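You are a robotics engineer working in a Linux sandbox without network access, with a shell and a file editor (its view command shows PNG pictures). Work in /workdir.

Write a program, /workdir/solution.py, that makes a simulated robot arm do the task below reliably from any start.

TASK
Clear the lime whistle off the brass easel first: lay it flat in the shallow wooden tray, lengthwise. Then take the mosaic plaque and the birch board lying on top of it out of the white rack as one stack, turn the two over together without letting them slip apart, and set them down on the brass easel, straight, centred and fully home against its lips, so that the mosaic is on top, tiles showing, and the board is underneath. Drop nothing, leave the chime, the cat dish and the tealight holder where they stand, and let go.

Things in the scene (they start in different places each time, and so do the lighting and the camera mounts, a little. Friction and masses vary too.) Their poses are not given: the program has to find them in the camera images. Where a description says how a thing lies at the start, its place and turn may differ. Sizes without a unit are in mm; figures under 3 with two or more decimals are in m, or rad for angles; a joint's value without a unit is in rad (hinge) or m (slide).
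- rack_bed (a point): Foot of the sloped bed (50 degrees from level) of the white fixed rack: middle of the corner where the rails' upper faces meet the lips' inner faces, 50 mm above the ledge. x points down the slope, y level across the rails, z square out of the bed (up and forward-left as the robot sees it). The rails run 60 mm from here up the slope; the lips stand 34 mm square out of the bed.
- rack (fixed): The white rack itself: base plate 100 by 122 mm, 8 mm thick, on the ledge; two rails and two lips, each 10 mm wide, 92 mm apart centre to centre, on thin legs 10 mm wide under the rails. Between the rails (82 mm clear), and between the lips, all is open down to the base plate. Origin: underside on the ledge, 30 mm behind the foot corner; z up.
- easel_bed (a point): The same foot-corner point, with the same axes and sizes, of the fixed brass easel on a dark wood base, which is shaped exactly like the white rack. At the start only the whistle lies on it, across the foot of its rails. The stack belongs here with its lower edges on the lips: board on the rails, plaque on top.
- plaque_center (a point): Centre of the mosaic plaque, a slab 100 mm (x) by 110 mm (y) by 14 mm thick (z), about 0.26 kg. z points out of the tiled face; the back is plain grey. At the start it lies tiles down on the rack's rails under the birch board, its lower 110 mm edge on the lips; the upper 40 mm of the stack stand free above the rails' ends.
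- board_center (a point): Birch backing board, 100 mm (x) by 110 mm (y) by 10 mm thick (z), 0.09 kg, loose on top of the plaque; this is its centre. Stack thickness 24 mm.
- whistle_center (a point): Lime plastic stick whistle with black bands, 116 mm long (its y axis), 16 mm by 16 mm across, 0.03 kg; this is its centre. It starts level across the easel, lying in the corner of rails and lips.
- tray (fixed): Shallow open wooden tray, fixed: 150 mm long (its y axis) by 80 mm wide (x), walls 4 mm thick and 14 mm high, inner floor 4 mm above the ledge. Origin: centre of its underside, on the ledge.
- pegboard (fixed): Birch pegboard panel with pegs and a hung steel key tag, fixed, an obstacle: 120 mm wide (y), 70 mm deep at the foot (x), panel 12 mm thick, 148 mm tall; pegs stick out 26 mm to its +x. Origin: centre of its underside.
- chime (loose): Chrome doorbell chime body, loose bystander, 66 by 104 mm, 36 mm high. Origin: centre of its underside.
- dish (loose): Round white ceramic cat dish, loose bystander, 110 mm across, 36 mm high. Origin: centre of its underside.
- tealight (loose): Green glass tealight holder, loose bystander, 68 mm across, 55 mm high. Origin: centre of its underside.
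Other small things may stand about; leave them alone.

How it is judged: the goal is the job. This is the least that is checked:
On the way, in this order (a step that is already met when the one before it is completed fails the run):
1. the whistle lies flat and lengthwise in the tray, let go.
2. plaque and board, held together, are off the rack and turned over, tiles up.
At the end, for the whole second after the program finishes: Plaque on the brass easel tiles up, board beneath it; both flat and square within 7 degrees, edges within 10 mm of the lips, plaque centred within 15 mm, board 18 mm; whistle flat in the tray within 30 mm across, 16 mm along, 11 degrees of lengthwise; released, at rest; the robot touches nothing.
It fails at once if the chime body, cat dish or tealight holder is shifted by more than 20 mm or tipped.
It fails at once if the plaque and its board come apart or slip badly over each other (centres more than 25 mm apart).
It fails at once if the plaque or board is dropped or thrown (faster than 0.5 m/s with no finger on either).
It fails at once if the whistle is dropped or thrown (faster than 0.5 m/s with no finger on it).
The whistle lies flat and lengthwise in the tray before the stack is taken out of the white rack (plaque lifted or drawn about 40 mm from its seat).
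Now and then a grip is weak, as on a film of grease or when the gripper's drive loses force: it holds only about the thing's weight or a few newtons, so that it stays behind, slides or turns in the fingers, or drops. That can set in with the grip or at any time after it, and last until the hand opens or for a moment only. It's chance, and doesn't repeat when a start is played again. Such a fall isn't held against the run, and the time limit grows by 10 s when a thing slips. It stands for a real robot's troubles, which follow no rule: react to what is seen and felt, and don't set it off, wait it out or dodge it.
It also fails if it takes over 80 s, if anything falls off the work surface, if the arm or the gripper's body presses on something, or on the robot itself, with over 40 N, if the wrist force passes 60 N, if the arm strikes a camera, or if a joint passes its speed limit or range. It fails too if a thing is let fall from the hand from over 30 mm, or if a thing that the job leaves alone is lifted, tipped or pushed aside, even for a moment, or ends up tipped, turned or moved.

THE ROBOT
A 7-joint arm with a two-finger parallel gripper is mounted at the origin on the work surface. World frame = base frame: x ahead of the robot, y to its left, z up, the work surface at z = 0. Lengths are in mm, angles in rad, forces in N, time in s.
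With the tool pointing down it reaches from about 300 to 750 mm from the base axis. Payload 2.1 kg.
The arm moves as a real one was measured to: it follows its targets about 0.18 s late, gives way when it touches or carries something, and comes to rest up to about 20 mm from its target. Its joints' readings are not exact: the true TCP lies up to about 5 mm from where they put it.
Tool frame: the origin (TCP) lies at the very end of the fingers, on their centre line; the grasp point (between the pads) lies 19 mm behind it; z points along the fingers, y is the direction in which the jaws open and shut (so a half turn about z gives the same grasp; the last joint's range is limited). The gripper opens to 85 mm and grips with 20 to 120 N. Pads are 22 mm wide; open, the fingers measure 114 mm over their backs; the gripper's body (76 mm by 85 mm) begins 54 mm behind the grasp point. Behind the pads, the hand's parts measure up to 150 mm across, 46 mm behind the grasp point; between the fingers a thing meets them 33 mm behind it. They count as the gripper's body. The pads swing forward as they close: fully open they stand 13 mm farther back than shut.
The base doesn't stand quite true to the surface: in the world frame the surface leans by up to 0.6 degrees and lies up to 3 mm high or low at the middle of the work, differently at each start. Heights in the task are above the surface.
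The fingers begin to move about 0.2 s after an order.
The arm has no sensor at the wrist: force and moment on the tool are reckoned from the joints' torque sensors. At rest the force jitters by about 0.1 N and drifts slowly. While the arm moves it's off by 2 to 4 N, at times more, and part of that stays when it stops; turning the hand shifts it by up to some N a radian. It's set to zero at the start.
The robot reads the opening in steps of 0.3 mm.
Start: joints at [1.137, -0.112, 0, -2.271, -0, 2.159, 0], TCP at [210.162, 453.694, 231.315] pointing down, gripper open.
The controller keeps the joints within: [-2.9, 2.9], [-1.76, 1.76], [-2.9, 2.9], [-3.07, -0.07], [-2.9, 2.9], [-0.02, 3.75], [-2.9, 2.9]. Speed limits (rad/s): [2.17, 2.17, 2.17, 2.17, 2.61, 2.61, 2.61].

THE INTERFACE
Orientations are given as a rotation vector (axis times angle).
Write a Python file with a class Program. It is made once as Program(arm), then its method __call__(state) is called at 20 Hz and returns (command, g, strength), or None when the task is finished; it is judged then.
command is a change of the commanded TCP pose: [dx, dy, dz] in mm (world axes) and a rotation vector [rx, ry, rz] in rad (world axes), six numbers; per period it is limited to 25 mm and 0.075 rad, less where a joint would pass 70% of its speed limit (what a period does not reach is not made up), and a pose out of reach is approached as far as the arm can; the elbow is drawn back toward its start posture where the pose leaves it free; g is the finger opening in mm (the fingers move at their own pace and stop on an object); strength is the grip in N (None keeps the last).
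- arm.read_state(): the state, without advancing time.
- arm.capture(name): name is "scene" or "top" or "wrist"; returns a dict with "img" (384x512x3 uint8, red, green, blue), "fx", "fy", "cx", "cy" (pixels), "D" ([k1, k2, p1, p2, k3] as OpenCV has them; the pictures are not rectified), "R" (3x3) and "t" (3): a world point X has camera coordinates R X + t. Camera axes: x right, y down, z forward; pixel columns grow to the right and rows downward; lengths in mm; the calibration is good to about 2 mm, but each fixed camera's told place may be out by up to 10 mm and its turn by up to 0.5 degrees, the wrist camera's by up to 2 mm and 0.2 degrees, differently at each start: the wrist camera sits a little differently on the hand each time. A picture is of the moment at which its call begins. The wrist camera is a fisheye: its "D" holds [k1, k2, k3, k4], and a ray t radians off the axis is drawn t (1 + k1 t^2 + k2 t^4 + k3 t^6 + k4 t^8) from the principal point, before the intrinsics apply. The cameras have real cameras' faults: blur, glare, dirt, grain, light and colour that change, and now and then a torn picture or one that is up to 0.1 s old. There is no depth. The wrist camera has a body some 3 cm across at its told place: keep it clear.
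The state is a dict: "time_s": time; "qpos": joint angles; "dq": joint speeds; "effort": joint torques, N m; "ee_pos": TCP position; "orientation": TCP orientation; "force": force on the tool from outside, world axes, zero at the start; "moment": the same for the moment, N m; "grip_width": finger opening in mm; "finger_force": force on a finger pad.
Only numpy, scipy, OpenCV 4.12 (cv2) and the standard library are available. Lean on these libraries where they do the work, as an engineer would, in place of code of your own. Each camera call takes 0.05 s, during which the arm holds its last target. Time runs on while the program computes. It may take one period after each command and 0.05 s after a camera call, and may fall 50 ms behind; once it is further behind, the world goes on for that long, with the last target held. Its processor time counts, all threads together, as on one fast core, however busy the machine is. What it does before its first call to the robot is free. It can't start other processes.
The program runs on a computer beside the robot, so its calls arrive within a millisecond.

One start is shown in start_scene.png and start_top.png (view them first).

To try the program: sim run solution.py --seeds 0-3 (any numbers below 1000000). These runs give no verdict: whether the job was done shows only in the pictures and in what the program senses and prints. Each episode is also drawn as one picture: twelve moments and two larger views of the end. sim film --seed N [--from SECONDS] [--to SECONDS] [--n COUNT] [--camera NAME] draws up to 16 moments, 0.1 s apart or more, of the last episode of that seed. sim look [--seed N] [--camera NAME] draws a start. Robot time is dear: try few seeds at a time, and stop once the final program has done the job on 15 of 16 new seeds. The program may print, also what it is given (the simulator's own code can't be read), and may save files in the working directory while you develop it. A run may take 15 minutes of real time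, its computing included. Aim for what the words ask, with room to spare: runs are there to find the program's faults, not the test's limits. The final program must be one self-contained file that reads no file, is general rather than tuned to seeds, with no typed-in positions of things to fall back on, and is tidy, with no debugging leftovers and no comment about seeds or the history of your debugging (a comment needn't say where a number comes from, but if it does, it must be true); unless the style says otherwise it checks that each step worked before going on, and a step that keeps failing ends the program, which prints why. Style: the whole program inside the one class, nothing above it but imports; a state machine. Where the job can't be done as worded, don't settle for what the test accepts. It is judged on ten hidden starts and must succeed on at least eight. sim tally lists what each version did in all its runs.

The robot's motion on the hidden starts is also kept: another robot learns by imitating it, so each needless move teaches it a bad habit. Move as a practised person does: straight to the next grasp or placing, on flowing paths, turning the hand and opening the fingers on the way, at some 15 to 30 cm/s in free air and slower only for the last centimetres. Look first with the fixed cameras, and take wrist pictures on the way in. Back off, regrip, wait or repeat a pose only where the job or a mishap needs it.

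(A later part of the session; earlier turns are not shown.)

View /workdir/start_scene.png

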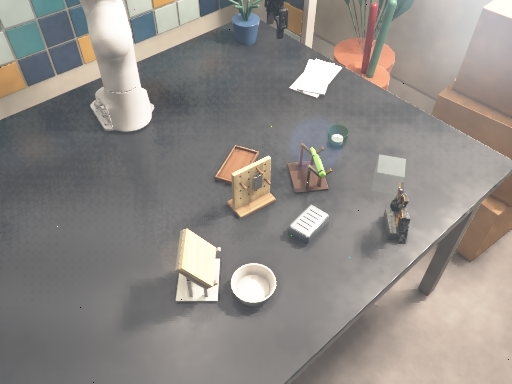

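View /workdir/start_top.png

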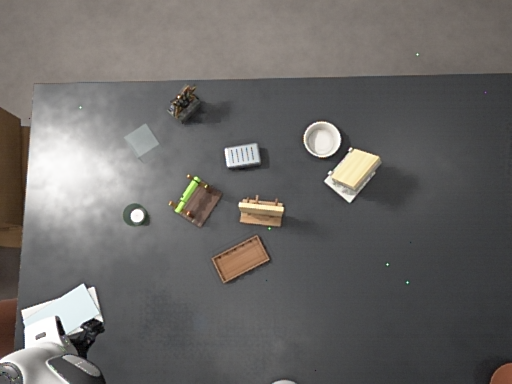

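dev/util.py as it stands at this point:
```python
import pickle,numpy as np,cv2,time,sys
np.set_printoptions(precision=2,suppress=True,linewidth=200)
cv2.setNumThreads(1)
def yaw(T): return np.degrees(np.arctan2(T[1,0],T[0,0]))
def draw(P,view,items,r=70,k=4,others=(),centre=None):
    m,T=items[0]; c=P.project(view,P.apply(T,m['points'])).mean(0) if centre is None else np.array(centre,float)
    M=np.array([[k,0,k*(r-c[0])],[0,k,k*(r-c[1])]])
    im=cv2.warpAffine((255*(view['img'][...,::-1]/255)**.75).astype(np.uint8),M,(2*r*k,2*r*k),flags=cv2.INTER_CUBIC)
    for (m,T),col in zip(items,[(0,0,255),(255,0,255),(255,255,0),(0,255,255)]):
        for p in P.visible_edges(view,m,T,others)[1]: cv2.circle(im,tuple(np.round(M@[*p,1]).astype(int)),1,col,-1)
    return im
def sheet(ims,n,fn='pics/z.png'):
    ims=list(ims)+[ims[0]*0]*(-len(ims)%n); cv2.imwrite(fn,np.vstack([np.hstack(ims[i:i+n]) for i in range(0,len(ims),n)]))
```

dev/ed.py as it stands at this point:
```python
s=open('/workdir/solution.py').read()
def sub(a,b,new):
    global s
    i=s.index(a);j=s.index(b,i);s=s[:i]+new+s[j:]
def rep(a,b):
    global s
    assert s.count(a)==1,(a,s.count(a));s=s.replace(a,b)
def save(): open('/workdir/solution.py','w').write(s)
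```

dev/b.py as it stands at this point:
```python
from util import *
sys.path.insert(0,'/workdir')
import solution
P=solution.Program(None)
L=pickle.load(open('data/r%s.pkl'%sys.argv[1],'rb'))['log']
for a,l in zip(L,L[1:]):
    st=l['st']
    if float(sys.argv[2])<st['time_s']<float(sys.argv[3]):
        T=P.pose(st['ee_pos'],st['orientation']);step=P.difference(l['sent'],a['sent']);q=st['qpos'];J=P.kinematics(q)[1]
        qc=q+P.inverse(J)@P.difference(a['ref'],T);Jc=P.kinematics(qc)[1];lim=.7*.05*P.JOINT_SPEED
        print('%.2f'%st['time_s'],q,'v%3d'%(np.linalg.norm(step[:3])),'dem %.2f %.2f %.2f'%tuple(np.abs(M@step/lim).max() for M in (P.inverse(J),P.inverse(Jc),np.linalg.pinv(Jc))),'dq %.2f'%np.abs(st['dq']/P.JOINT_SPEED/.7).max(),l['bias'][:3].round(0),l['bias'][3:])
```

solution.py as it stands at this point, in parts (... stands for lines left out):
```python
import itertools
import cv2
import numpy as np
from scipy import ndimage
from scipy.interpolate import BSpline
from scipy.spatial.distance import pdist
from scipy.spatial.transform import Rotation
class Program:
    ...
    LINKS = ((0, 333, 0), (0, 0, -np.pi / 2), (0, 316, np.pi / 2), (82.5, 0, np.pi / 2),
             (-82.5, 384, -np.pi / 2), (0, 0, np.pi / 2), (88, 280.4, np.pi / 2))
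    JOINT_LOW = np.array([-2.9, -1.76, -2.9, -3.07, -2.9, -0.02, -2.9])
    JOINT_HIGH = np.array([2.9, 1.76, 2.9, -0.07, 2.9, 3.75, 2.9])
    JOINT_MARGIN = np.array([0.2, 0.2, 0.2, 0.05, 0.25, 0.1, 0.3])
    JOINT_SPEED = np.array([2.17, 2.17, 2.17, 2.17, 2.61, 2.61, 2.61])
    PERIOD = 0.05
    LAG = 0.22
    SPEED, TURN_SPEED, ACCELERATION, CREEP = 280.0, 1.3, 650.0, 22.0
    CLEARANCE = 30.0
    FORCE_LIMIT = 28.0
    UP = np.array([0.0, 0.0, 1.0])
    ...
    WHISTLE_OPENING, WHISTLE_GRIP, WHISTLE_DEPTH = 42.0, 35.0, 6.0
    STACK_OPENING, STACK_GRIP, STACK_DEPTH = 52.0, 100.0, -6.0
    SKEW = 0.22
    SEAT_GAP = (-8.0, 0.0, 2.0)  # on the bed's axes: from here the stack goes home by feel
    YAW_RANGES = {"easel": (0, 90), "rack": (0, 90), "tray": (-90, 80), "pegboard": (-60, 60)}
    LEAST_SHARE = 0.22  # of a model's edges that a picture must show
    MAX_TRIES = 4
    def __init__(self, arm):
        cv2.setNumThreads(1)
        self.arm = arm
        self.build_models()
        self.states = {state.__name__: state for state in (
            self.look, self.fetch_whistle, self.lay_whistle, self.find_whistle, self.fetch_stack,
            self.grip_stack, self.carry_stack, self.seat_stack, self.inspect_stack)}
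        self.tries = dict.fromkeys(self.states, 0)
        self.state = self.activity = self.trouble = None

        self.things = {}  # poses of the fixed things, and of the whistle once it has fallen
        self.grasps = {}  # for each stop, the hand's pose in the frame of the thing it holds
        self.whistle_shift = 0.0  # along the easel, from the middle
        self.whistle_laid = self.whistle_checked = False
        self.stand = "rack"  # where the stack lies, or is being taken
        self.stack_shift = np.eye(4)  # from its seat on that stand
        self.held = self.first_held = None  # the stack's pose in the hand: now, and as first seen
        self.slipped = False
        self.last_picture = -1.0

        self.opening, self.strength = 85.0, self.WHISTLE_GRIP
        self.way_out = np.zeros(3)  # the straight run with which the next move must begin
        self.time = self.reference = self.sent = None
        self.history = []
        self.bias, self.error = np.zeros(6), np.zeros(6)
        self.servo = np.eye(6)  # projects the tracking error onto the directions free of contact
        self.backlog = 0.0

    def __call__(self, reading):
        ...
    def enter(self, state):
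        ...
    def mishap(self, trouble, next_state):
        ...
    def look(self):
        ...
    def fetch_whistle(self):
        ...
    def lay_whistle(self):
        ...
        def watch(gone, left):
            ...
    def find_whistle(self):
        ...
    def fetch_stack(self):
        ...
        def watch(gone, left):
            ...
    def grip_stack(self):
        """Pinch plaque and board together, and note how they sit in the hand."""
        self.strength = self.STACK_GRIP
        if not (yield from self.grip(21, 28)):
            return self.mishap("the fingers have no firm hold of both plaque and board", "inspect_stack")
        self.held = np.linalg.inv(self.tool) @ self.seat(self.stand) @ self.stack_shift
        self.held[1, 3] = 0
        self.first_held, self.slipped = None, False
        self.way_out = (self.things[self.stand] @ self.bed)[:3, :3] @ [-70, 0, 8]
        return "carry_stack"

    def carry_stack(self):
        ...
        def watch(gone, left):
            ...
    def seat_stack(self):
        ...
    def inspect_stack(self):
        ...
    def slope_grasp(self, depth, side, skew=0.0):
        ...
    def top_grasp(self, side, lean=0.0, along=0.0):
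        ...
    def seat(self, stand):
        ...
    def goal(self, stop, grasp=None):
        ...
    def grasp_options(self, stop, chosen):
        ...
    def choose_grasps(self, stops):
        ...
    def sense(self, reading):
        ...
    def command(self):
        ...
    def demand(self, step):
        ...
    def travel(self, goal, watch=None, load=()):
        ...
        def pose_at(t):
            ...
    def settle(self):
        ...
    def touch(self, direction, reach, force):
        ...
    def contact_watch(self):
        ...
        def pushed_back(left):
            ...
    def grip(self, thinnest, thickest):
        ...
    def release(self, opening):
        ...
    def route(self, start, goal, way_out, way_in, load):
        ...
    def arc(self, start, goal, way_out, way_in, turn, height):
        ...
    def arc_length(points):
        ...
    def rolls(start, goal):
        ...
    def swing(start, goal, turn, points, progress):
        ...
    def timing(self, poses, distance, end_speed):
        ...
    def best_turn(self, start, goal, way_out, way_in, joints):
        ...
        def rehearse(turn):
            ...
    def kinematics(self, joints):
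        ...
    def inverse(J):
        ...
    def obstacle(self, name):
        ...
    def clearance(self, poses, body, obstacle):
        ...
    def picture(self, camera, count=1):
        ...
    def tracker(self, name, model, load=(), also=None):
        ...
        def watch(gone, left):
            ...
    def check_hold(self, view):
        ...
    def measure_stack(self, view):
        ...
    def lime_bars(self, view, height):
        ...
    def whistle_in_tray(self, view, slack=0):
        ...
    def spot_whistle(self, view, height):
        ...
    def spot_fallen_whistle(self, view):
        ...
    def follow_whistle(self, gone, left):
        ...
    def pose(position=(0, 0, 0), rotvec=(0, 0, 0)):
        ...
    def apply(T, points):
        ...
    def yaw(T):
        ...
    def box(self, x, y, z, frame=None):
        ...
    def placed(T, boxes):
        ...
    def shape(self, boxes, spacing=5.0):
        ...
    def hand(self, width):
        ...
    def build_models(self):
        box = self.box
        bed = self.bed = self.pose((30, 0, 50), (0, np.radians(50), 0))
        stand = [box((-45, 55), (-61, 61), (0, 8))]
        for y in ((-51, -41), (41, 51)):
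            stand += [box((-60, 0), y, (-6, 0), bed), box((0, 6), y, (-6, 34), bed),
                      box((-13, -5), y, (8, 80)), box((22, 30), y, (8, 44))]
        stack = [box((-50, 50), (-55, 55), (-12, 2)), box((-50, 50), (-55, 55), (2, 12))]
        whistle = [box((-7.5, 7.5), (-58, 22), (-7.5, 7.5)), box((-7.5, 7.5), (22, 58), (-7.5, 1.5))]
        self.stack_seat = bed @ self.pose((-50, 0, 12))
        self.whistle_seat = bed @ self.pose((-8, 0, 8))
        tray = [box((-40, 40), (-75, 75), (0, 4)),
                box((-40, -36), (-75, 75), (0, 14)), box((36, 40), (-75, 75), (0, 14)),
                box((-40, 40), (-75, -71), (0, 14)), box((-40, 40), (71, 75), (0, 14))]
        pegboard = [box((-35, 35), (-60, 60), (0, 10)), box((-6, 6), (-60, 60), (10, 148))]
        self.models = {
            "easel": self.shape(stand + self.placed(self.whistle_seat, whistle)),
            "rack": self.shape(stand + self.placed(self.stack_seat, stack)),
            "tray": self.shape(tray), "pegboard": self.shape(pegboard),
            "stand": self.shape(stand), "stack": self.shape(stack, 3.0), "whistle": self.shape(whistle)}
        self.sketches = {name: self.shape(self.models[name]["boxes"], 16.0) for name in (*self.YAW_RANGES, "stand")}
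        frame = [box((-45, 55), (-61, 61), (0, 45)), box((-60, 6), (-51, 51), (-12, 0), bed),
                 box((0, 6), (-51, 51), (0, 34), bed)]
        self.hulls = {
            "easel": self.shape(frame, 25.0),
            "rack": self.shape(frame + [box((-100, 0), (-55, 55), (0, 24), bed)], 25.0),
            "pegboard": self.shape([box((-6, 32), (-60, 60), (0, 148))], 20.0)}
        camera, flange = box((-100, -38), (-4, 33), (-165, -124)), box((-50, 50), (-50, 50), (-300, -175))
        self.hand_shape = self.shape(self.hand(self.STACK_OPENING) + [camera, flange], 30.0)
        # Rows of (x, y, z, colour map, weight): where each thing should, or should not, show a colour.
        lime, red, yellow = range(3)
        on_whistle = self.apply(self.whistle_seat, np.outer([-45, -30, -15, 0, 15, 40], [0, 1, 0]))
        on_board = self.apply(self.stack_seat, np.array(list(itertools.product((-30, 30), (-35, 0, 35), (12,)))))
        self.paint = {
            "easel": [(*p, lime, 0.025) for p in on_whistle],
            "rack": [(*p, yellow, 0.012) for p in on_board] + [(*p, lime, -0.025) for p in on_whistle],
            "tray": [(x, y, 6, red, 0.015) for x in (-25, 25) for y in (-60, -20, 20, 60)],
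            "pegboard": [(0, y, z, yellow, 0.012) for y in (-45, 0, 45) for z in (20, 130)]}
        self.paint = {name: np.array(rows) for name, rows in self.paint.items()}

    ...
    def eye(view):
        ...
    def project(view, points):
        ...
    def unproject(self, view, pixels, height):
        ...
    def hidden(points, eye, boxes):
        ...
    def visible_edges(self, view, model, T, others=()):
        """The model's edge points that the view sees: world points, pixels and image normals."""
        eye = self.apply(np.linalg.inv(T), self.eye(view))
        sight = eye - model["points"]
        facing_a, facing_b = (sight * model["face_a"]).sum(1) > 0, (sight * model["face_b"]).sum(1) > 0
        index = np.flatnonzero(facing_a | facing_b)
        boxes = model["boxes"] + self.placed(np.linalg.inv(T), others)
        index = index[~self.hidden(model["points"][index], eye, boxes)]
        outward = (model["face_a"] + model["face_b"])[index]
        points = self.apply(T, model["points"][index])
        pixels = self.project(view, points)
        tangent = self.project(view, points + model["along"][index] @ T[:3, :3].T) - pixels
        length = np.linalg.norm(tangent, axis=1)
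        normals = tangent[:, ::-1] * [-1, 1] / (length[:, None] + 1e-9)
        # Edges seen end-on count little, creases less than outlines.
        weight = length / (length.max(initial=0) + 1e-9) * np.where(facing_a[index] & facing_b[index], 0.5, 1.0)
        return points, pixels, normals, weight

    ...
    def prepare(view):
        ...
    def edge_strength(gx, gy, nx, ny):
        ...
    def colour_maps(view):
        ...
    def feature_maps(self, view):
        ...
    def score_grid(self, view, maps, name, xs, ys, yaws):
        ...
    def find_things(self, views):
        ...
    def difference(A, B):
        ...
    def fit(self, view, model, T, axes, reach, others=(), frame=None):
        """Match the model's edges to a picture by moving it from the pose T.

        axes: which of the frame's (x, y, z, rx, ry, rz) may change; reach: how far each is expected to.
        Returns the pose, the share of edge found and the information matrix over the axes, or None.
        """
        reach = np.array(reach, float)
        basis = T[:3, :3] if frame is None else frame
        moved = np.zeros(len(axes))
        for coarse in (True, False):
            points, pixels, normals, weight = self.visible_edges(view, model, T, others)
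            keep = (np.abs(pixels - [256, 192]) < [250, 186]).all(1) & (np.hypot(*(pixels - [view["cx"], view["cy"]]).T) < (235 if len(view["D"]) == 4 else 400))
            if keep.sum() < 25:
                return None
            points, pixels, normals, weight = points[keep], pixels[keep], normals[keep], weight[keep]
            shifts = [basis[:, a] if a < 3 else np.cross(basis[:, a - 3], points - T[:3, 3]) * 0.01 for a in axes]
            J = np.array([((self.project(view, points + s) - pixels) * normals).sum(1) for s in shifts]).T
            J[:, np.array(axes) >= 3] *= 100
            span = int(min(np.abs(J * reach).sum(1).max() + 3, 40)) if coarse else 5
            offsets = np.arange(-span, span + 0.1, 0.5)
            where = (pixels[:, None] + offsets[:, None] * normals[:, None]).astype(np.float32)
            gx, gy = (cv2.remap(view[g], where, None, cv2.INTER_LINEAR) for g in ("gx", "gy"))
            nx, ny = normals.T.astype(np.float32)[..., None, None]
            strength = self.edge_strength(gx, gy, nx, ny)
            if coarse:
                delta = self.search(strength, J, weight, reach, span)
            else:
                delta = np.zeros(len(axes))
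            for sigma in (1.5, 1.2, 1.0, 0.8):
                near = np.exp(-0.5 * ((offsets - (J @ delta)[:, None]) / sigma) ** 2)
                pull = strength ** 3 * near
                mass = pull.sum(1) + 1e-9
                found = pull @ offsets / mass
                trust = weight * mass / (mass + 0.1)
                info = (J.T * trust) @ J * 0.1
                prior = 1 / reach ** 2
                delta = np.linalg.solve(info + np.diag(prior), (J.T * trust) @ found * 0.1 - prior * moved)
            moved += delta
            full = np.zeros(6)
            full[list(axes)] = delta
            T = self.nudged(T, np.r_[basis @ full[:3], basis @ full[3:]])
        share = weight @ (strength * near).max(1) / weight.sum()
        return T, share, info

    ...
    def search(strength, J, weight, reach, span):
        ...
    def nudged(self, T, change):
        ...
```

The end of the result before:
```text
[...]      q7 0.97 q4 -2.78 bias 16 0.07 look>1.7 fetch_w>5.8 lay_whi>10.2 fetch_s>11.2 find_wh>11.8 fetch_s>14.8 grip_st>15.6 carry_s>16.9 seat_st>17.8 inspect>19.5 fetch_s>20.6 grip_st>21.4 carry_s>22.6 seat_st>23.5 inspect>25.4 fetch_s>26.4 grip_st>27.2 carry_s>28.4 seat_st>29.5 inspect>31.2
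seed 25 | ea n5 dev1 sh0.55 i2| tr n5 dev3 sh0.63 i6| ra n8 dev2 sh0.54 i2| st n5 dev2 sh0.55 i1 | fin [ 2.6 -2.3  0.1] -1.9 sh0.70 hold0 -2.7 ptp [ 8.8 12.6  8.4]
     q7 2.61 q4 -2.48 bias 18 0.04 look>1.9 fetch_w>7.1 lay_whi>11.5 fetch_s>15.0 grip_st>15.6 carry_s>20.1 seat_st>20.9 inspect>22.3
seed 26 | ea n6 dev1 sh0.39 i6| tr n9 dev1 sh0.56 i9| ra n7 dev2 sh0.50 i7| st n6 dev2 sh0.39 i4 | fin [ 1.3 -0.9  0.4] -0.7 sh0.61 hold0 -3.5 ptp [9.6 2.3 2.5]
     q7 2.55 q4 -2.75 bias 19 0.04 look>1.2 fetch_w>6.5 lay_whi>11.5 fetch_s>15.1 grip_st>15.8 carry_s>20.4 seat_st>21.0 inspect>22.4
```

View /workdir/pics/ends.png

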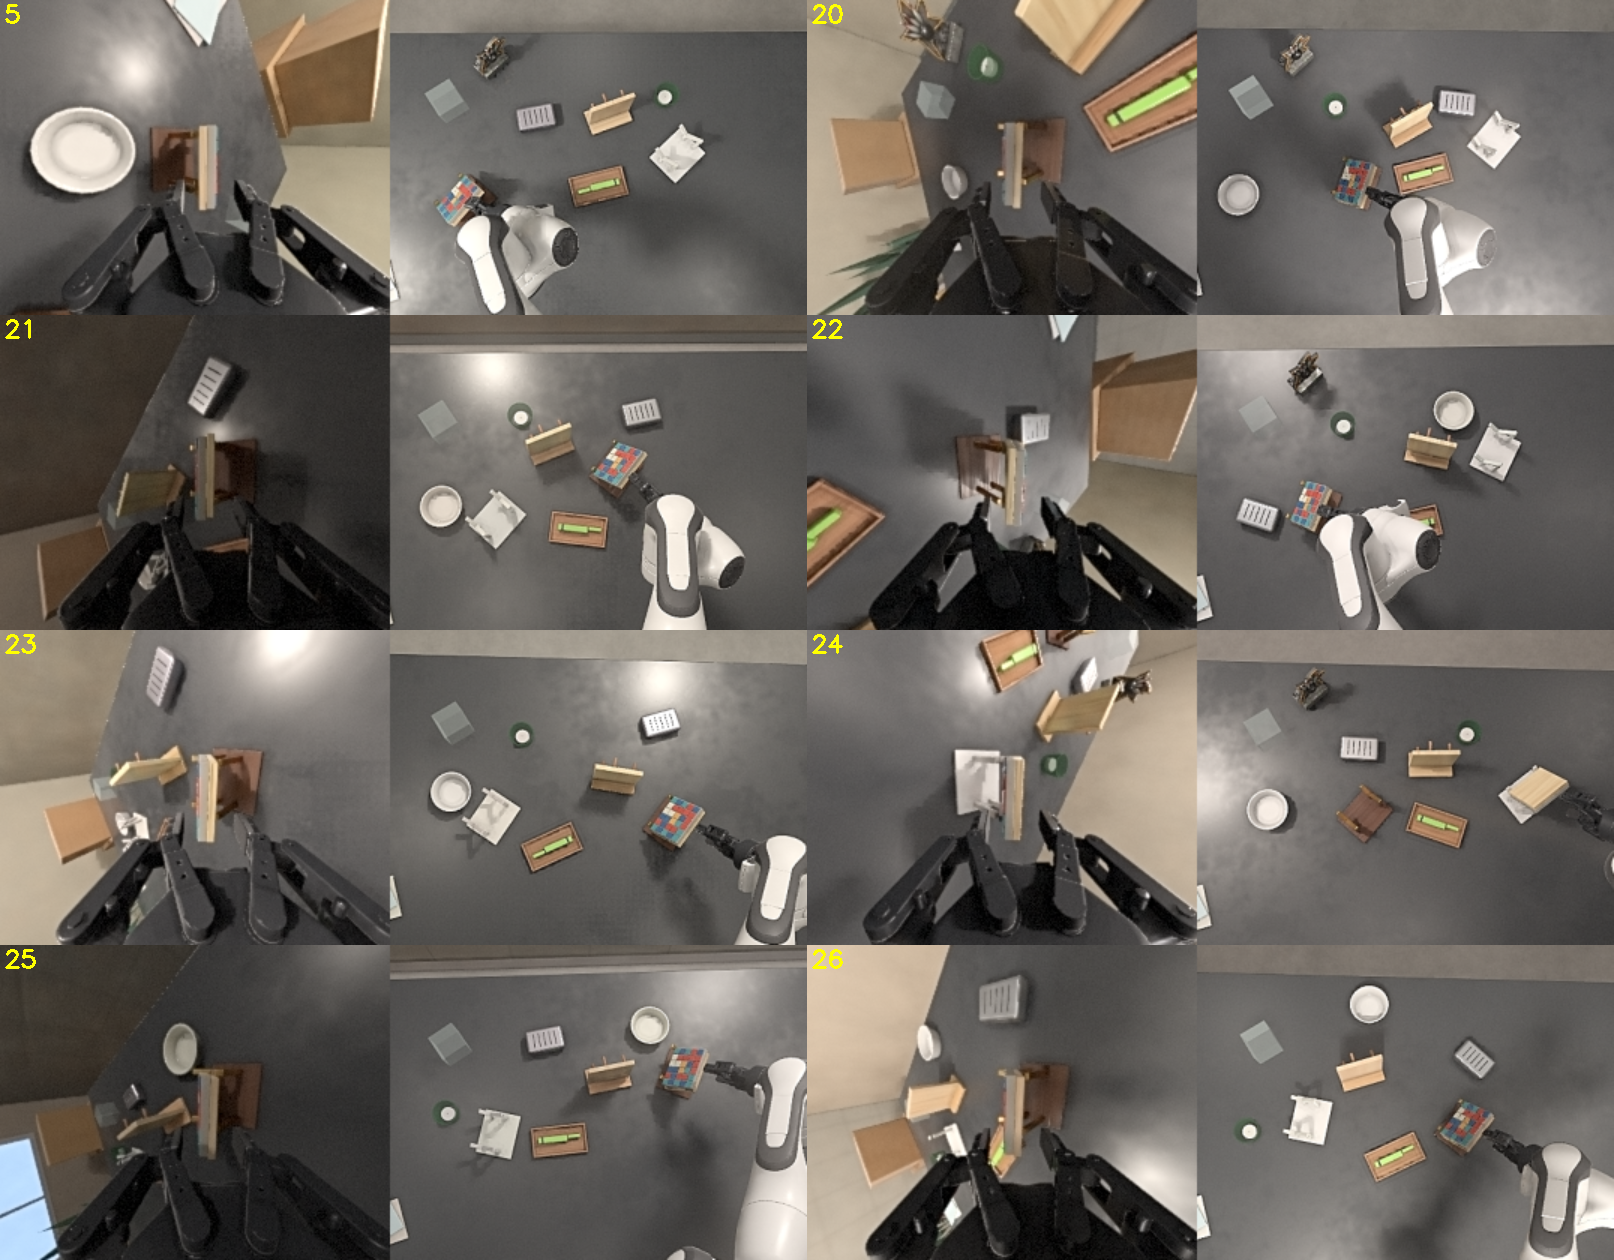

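```bash
cd /workdir; cat > dev/hold.py <<'E'
from util import *
sys.path.insert(0,'/workdir')
import solution
P=solution.Program(None);ims=[]
for s in sys.argv[1:]:
  s,a,b=(s.split(':')+['0','99'])[:3]
  d=pickle.load(open('data/r%s.pkl'%s,'rb'))
  for t,i,n,T,r in d['fits']:
    p=d['pics'][i]
    if n==['stack'] and r and float(a)<t<float(b):
        D=np.linalg.inv(T)@r[0];im=draw(P,p['view'],[(P.models['stack'],r[0])],others=P.placed(p['tool'],P.hand(p['width'])),r=45,k=3,centre=(285,190))
        cv2.putText(im,'%s %.1f %d %d %d'%(s,t,D[0,3],D[1,3],yaw(D)),(2,262),0,.55,(0,255,255),2);ims.append(im)
sheet(ims,6)
E
python3 dev/hold.py 24:15:16.8 21:18:19.5 21:23.8:30 20:14:19 25:15:20
```

View /workdir/pics/z.png

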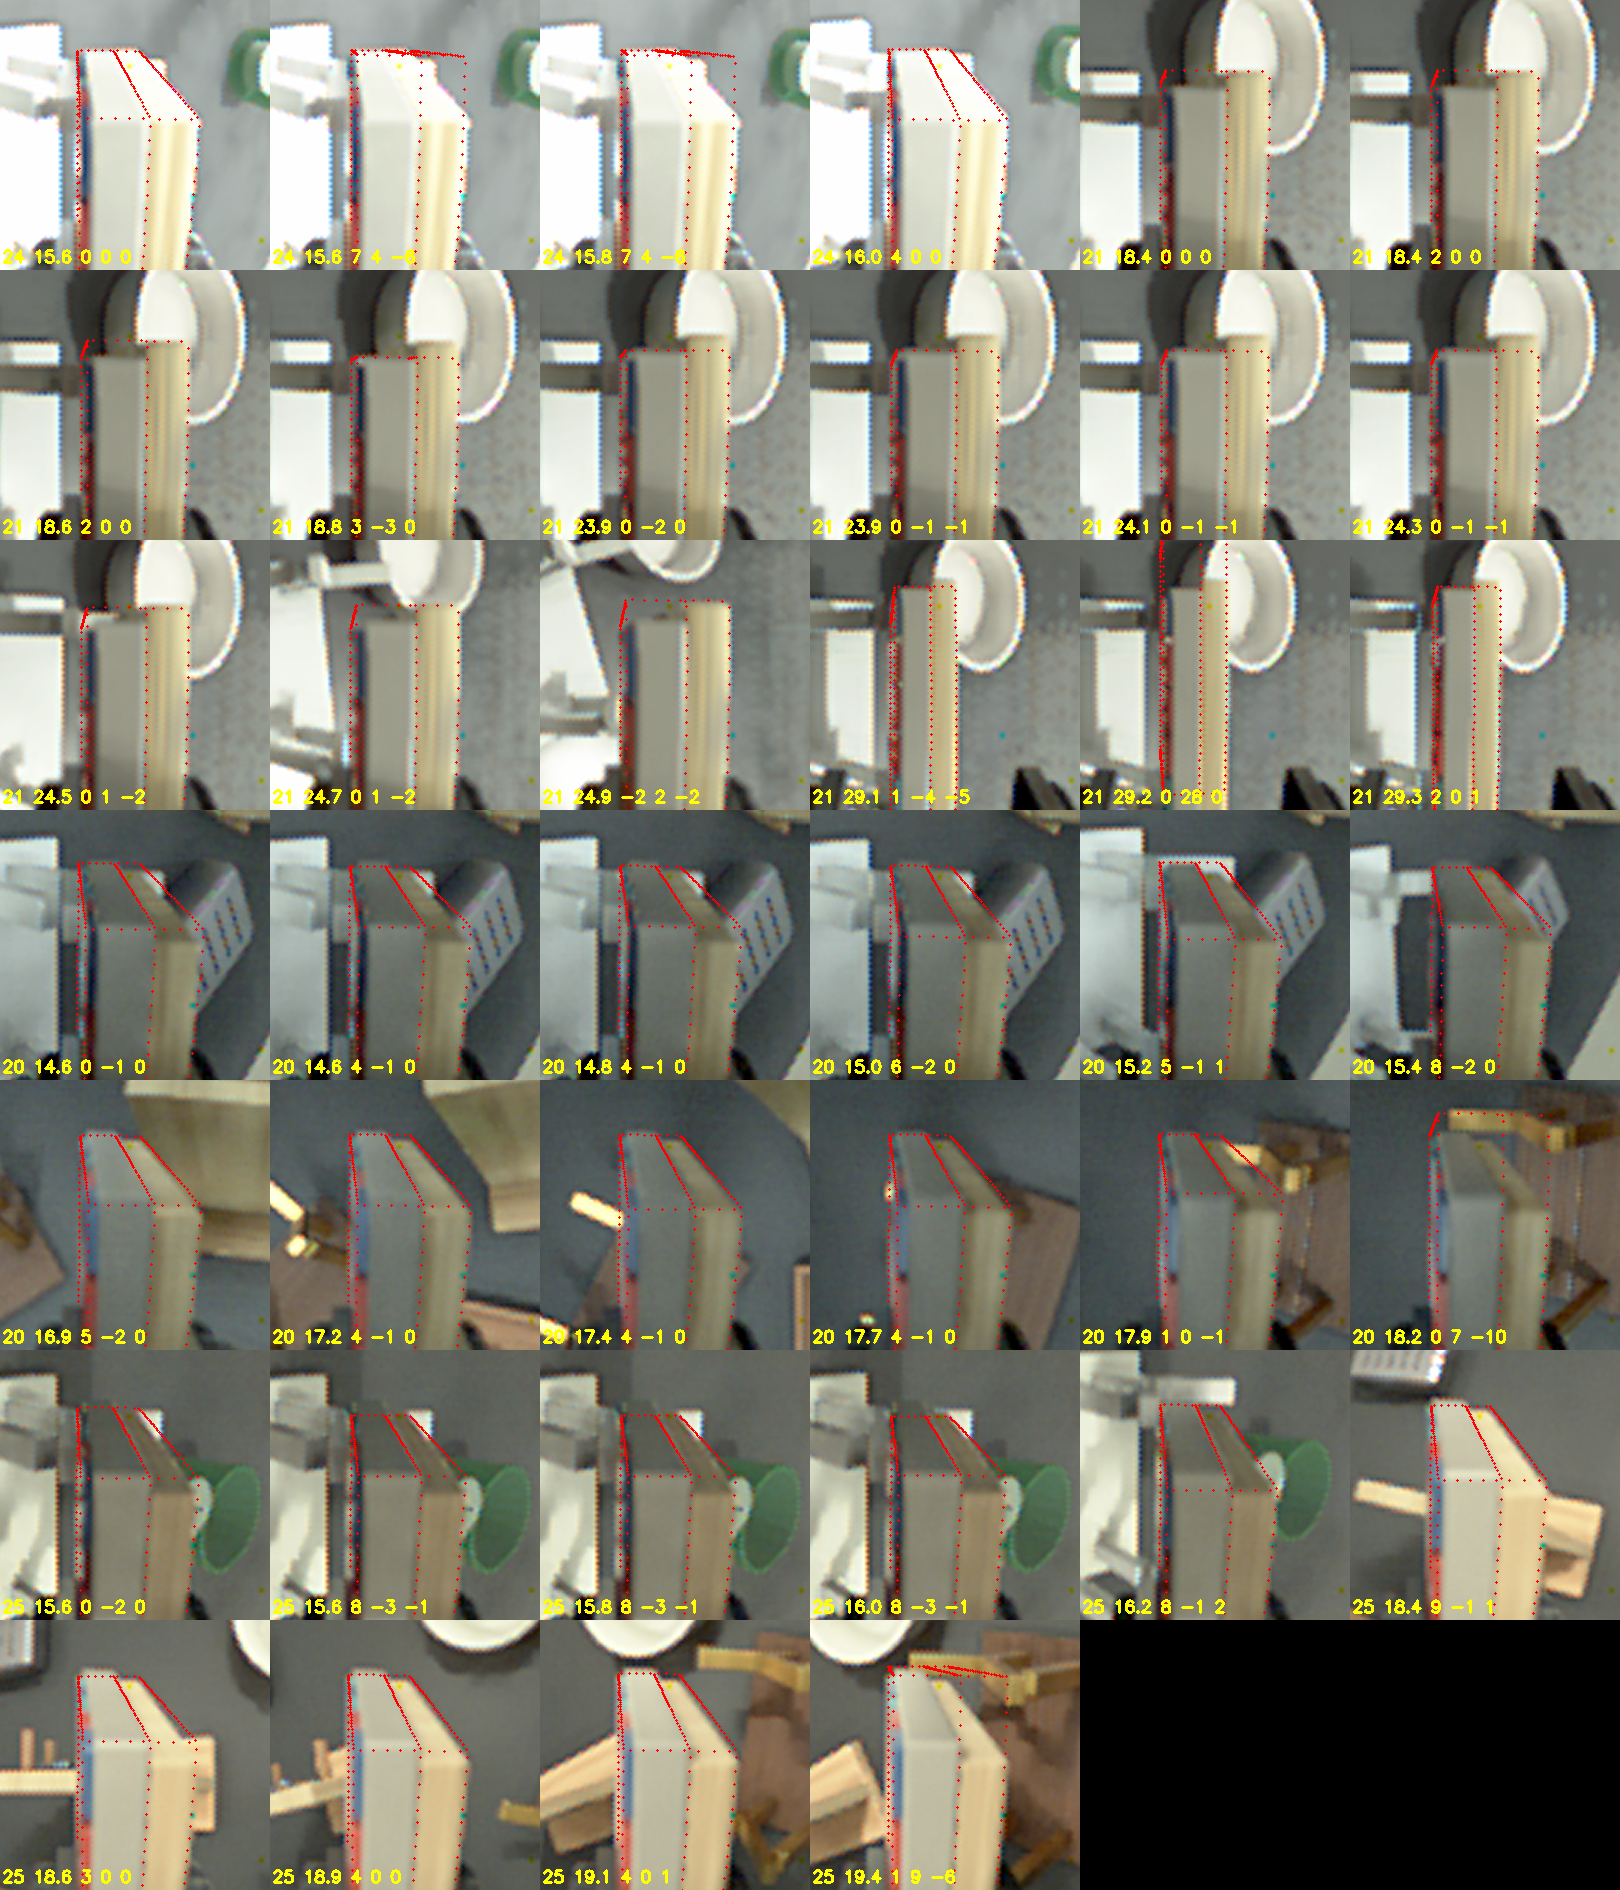

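```bash
cd /workdir/dev; python3 - <<'E'
from ed import *
rep("        weight = length / (length.max(initial=0) + 1e-9) * np.where(facing_a[index] & facing_b[index], 0.5, 1.0)","        weight = length * np.where(facing_a[index] & facing_b[index], 0.5, 1.0)")
rep("trust = weight * mass / (mass + 0.1)","trust = weight / weight.max() * mass / (mass + 0.1)")
rep('''        share = weight @ (strength * near).max(1) / weight.sum()
        return T, share, info''','''        shown = (strength * near).max(1)
        return T, weight @ shown / weight.sum(), weight @ (shown - 0.4)''')
rep('''        stack = [box((-50, 50), (-55, 55), (-12, 2)), box((-50, 50), (-55, 55), (2, 12))]
''','''        # The board may lie a little to one side of the plaque.
        self.stacks = [self.shape([box((-50, 50), (-55 - y / 2, 55 - y / 2), (-12, 2)),
                                   box((-50, 50), (-55 + y / 2, 55 + y / 2), (2, 12))], 4.0) for y in (0, -3, 3)]
        stack = self.stacks[0]["boxes"]
''')
rep('"stack": self.shape(stack, 3.0)','"stack": self.stacks[0]')
save()
E
cd ..; cat > dev/h2.py <<'E'
from util import *
sys.path.insert(0,'/workdir')
import solution,itertools
from multiprocessing import Pool
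P=solution.Program(None)
def look(v,mask):
    return np.dstack([v['gx'],v['gy']])
def go(s):
  d=pickle.load(open('data/r%s.pkl'%s,'rb'));ref=None;o=[];last=0;out=''
  for p in d['pics']:
    if p['state']!='carry_stack':
        if ref is not None: out+='\n%s '%s+' '.join(o);o=[]
        ref=None;continue
    v=P.prepare(p['view']);hand=P.placed(p['tool'],P.hand(p['width']));t=time.time()
    if ref is None:
        T=p['tool']@p['held'];R=[P.fit(v,m,T,(0,1,2,5),(1.5,5,2,.02),hand) for m in P.stacks];k=np.argmax([r[2] for r in R]);m=P.stacks[k];H=np.linalg.inv(p['tool'])@R[k][0]
        pts=P.visible_edges(v,m,R[k][0],hand)[1];mask=np.zeros((384,512),np.uint8);cv2.fillConvexPoly(mask,cv2.convexHull(pts.round().astype(np.int32)),1);mask=cv2.erode(mask,np.ones((5,5),np.uint8))
        I=np.nonzero(mask);f=lambda v,dx:(lambda g:(g/np.sqrt(1+(g**2).sum(1,keepdims=True))).ravel())(np.hstack([v[g][I[0],I[1]+dx] for g in('gx','gy')]))
        ref=f(v,0);o.append('k%d y%.1f'%(k,(np.linalg.inv(T)@R[k][0])[1,3]))
    ncc=max(np.corrcoef(ref,f(v,dx))[0,1] for dx in range(-2,3))
    def multi(H):
        null=P.fit(v,m,p['tool']@H,(0,1,2,5),(3,1.5,2,.03),hand)
        R=[P.fit(v,m,p['tool']@H@P.pose((-25+x,0,0),(0,0,a))@P.pose((25,0,0)),(0,1,2,5),(7,5,1.5,.07),hand) for x in (0,13,26) for a in np.arange(-3,4)*.14]
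        b=max((r for r in R if r),key=lambda r:r[2]);return b[2]-null[2],np.linalg.inv(p['tool'])@b[0]
    t=time.time();g,B=multi(H);D=np.linalg.inv(H)@B;t=time.time()-t
    W=H@np.linalg.inv(P.pose((-25+10,0,0),(0,0,.25*(-1)**len(o)))@P.pose((25,0,0)));g2,B2=multi(W);D2=np.linalg.inv(H)@B2
    o.append('[%.2f g%d %d,%d,%d|g%d %d,%d,%d]'%(ncc,g,D[0,3],D[1,3],yaw(D),g2,D2[0,3],D2[1,3],yaw(D2)))
  return out+' %.3f'%t
print(''.join(Pool(4).map(go,sys.argv[1:])))
E
OMP_NUM_THREADS=1 python3 dev/h2.py 0 5 6 7 19 20 21 22 23 24 25 26
```

```text

0 k0 y-0.5 [1.00 g3 7,-4,-6|g20 10,0,0] [0.96 g2 7,-4,-6|g12 10,1,2] [0.96 g2 10,2,4|g20 10,0,0] [0.91 g4 9,3,4|g14 10,2,2] [0.42 g1 0,2,3|g19 -5,1,3] [0.30 g1 0,2,3|g12 -5,1,1] [0.23 g0 0,2,3|g19 -5,1,2] [0.26 g0 0,0,0|g11 2,0,1] [0.27 g0 0,0,0|g17 2,1,3] [0.26 g0 1,0,0|g12 2,0,1] 0.095
5 k0 y-2.2 [1.00 g0 1,-3,-4|g10 3,-3,-4] [0.91 g0 1,-3,-4|g17 -3,-2,-3] [0.90 g0 1,-3,-4|g8 2,-1,-1] [0.90 g1 1,-3,-4|g19 3,-3,-3] [0.85 g1 0,-3,-4|g7 2,-3,-5] [0.28 g1 22,-5,-4|g27 3,-4,-4] [0.27 g1 22,-5,-4|g12 10,7,13] [0.31 g1 22,-5,-4|g29 3,-4,-4] [0.30 g1 9,8,14|g11 10,8,13] [0.30 g1 22,-5,-4|g26 3,-3,-3] 0.064
6 k2 y-2.5 [1.00 g0 0,0,0|g22 -5,-2,-2] [0.76 g0 0,0,0|g7 -5,-4,-5] [0.75 g0 0,0,0|g22 -7,-7,-9] [0.72 g0 0,0,0|g4 2,3,2] [0.35 g0 -2,-5,-6|g18 0,-1,0] [0.33 g0 0,0,0|g6 1,0,1] [0.31 g0 0,0,0|g16 0,0,-1] [0.32 g0 0,0,0|g3 1,0,1] [0.31 g0 0,0,0|g16 1,0,0] [0.32 g0 0,0,0|g7 1,0,1] 0.061
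7 k0 y-2.5 [1.00 g0 0,0,0|g3 2,0,0] [1.00 g0 0,0,0|g19 2,0,0] [0.99 g0 0,0,0|g3 2,0,0] [0.91 g1 -2,0,0|g22 -7,0,1] [0.89 g1 11,1,0|g9 6,0,0] [0.85 g1 11,1,0|g20 5,0,0] [0.79 g0 0,0,0|g10 -5,-1,0] [0.63 g0 11,1,0|g24 -4,0,0] [0.40 g0 0,0,0|g12 -4,-1,0] [0.39 g0 0,0,0|g24 0,0,0] [0.40 g0 11,1,0|g10 2,0,0] [0.35 g0 1,0,0|g26 3,0,0] [0.35 g0 1,0,0|g9 3,0,0] [0.33 g0 0,0,0|g19 1,0,0] [0.32 g0 0,0,0|g3 3,0,0] [0.30 g0 0,0,0|g25 1,0,0] [0.32 g0 0,0,0|g8 2,0,0] [0.28 g0 0,0,0|g23 1,0,0] 0.096
19 k0 y-0.5 [1.00 g1 0,0,0|g12 3,1,0] [0.91 g0 0,0,0|g18 1,1,0] [0.91 g1 0,0,0|g13 2,0,0] [0.87 g0 0,0,0|g12 2,-1,-1] [0.42 g0 1,0,0|g14 3,1,0] [0.33 g0 0,0,0|g11 1,1,0] [0.32 g0 1,0,0|g5 3,1,-1] [0.29 g0 0,0,0|g8 2,0,0] [0.37 g0 0,0,0|g5 3,-1,-2] [0.38 g0 2,-2,-1|g5 1,0,0] 0.096
20 k1 y-2.0 [1.00 g0 1,0,0|g21 8,-1,0] [0.88 g0 1,0,0|g6 3,0,0] [0.87 g0 1,0,0|g20 2,0,0] [0.84 g0 1,0,0|g9 1,-1,-1] [0.81 g1 16,-2,1|g21 3,0,0] [0.45 g0 1,0,0|g8 3,0,0] [0.46 g0 7,0,0|g20 2,0,0] [0.48 g0 1,0,0|g8 2,0,0] [0.49 g0 0,0,0|g21 1,0,0] [0.51 g0 0,0,0|g6 2,0,0] [0.52 g0 1,0,0|g16 2,0,0] 0.066
21 k2 y-1.4 [1.00 g0 0,0,0|g26 2,-1,-1] [1.00 g0 0,0,0|g8 0,-4,-5] [0.98 g0 0,-5,-6|g22 2,-1,-1]
21 k2 y-0.9 [1.00 g0 0,0,0|g20 -5,-2,-2] [1.00 g0 0,0,0|g7 -6,-4,-5] [0.99 g0 0,0,0|g20 -5,-2,-2] [0.94 g0 1,3,3|g5 2,3,4] [0.92 g0 0,0,0|g18 -6,-2,-2] [0.88 g0 0,0,0|g7 -6,-3,-5]
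21 k2 y-1.1 [1.00 g0 0,0,0|g22 1,-1,-1] [1.00 g0 0,0,0|g8 2,0,0] [0.99 g0 0,0,0|g20 2,2,2] [0.94 g0 1,4,3|g6 2,3,2] [0.94 g0 0,0,0|g24 1,-1,-1] [0.89 g0 0,0,0|g9 1,1,1]
21 k2 y-0.9 [1.00 g0 0,0,0|g20 -7,-7,-9] [1.00 g0 0,0,0|g7 2,0,0] [0.99 g0 0,0,0|g20 -7,-7,-9] [0.94 g1 1,4,4|g7 2,3,2] [0.94 g0 0,0,0|g24 -8,-7,-9] [0.90 g0 0,0,0|g8 1,1,1] [0.43 g0 0,0,0|g24 10,1,0] [0.33 g0 0,0,0|g12 -4,1,1] [0.28 g0 0,0,0|g18 1,0,0] [0.24 g0 0,0,0|g9 2,1,1] [0.21 g0 0,0,0|g15 2,0,0] [0.19 g0 0,0,0|g8 3,0,1] [0.17 g0 0,0,0|g15 2,0,0] 0.080
22 k1 y-2.2 [1.00 g0 0,0,0|g5 1,0,0] [0.97 g0 0,0,0|g14 1,0,0] [0.96 g0 0,0,0|g4 2,0,0] [0.93 g0 0,0,0|g15 -5,0,1] [0.04 g0 0,0,0|g5 -5,-1,0] [0.10 g0 0,0,0|g19 0,0,0] [0.07 g0 0,0,0|g4 0,3,3] [0.05 g0 0,0,0|g18 0,0,0] [0.05 g0 0,0,0|g5 1,0,0] 0.064
23 k0 y-1.4 [1.00 g0 0,0,0|g20 1,0,0] [1.00 g0 0,0,0|g9 2,0,0] [0.99 g0 0,0,0|g20 1,0,0] [0.88 g0 0,0,0|g7 8,-5,-3] [0.83 g0 0,0,0|g19 1,-1,-1] [0.47 g0 0,0,0|g7 2,0,1] [0.41 g0 0,0,0|g20 0,0,0] [0.35 g0 0,0,0|g6 -5,1,0] [0.32 g0 0,1,0|g17 -5,1,-1] [0.29 g0 0,0,0|g6 -5,1,0] [0.28 g0 0,0,0|g14 -5,0,0] 0.093
24 k0 y-0.6 [1.00 g1 1,0,0|g25 2,0,0] [0.99 g1 1,0,0|g11 3,0,1] [0.99 g1 1,0,0|g25 2,0,0]
24 k1 y-0.3 [1.00 g0 1,0,0|g20 2,0,0] [0.99 g0 1,0,0|g6 2,0,0] [0.98 g0 0,0,0|g21 2,0,0]
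24 k0 y-0.8 [1.00 g0 1,0,0|g22 2,0,0] [0.99 g0 1,0,0|g7 2,0,0] [0.96 g0 8,-1,0|g24 2,0,0] 0.071
25 k1 y-3.1 [1.00 g1 9,-1,1|g19 9,-1,1] [0.91 g1 9,-1,1|g7 11,-2,1] [0.88 g1 8,-1,0|g18 9,-1,0] [0.79 g0 8,0,1|g5 11,-1,2] [0.46 g0 0,0,1|g24 2,0,0] [0.41 g0 0,0,0|g10 -4,1,0] [0.41 g0 0,0,0|g27 1,0,0] [0.40 g0 0,0,1|g9 2,0,1] [0.38 g0 1,0,0|g21 2,0,0] 0.095
26 k1 y-3.3 [1.00 g0 0,0,0|g21 1,0,0] [0.96 g0 0,0,0|g9 1,0,0] [0.96 g0 0,0,0|g22 1,0,0] [0.93 g0 0,0,0|g10 2,0,1] [0.89 g0 0,0,0|g21 1,0,0] [0.58 g0 -1,0,0|g9 -5,0,0] [0.59 g0 -1,0,0|g23 0,0,0] [0.58 g0 0,0,0|g11 -5,1,0] [0.60 g0 0,0,0|g22 0,0,0] [0.59 g0 0,0,0|g7 0,0,1] [0.61 g0 0,0,0|g19 0,0,0] [0.58 g0 0,0,0|g7 1,0,0] 0.066
```

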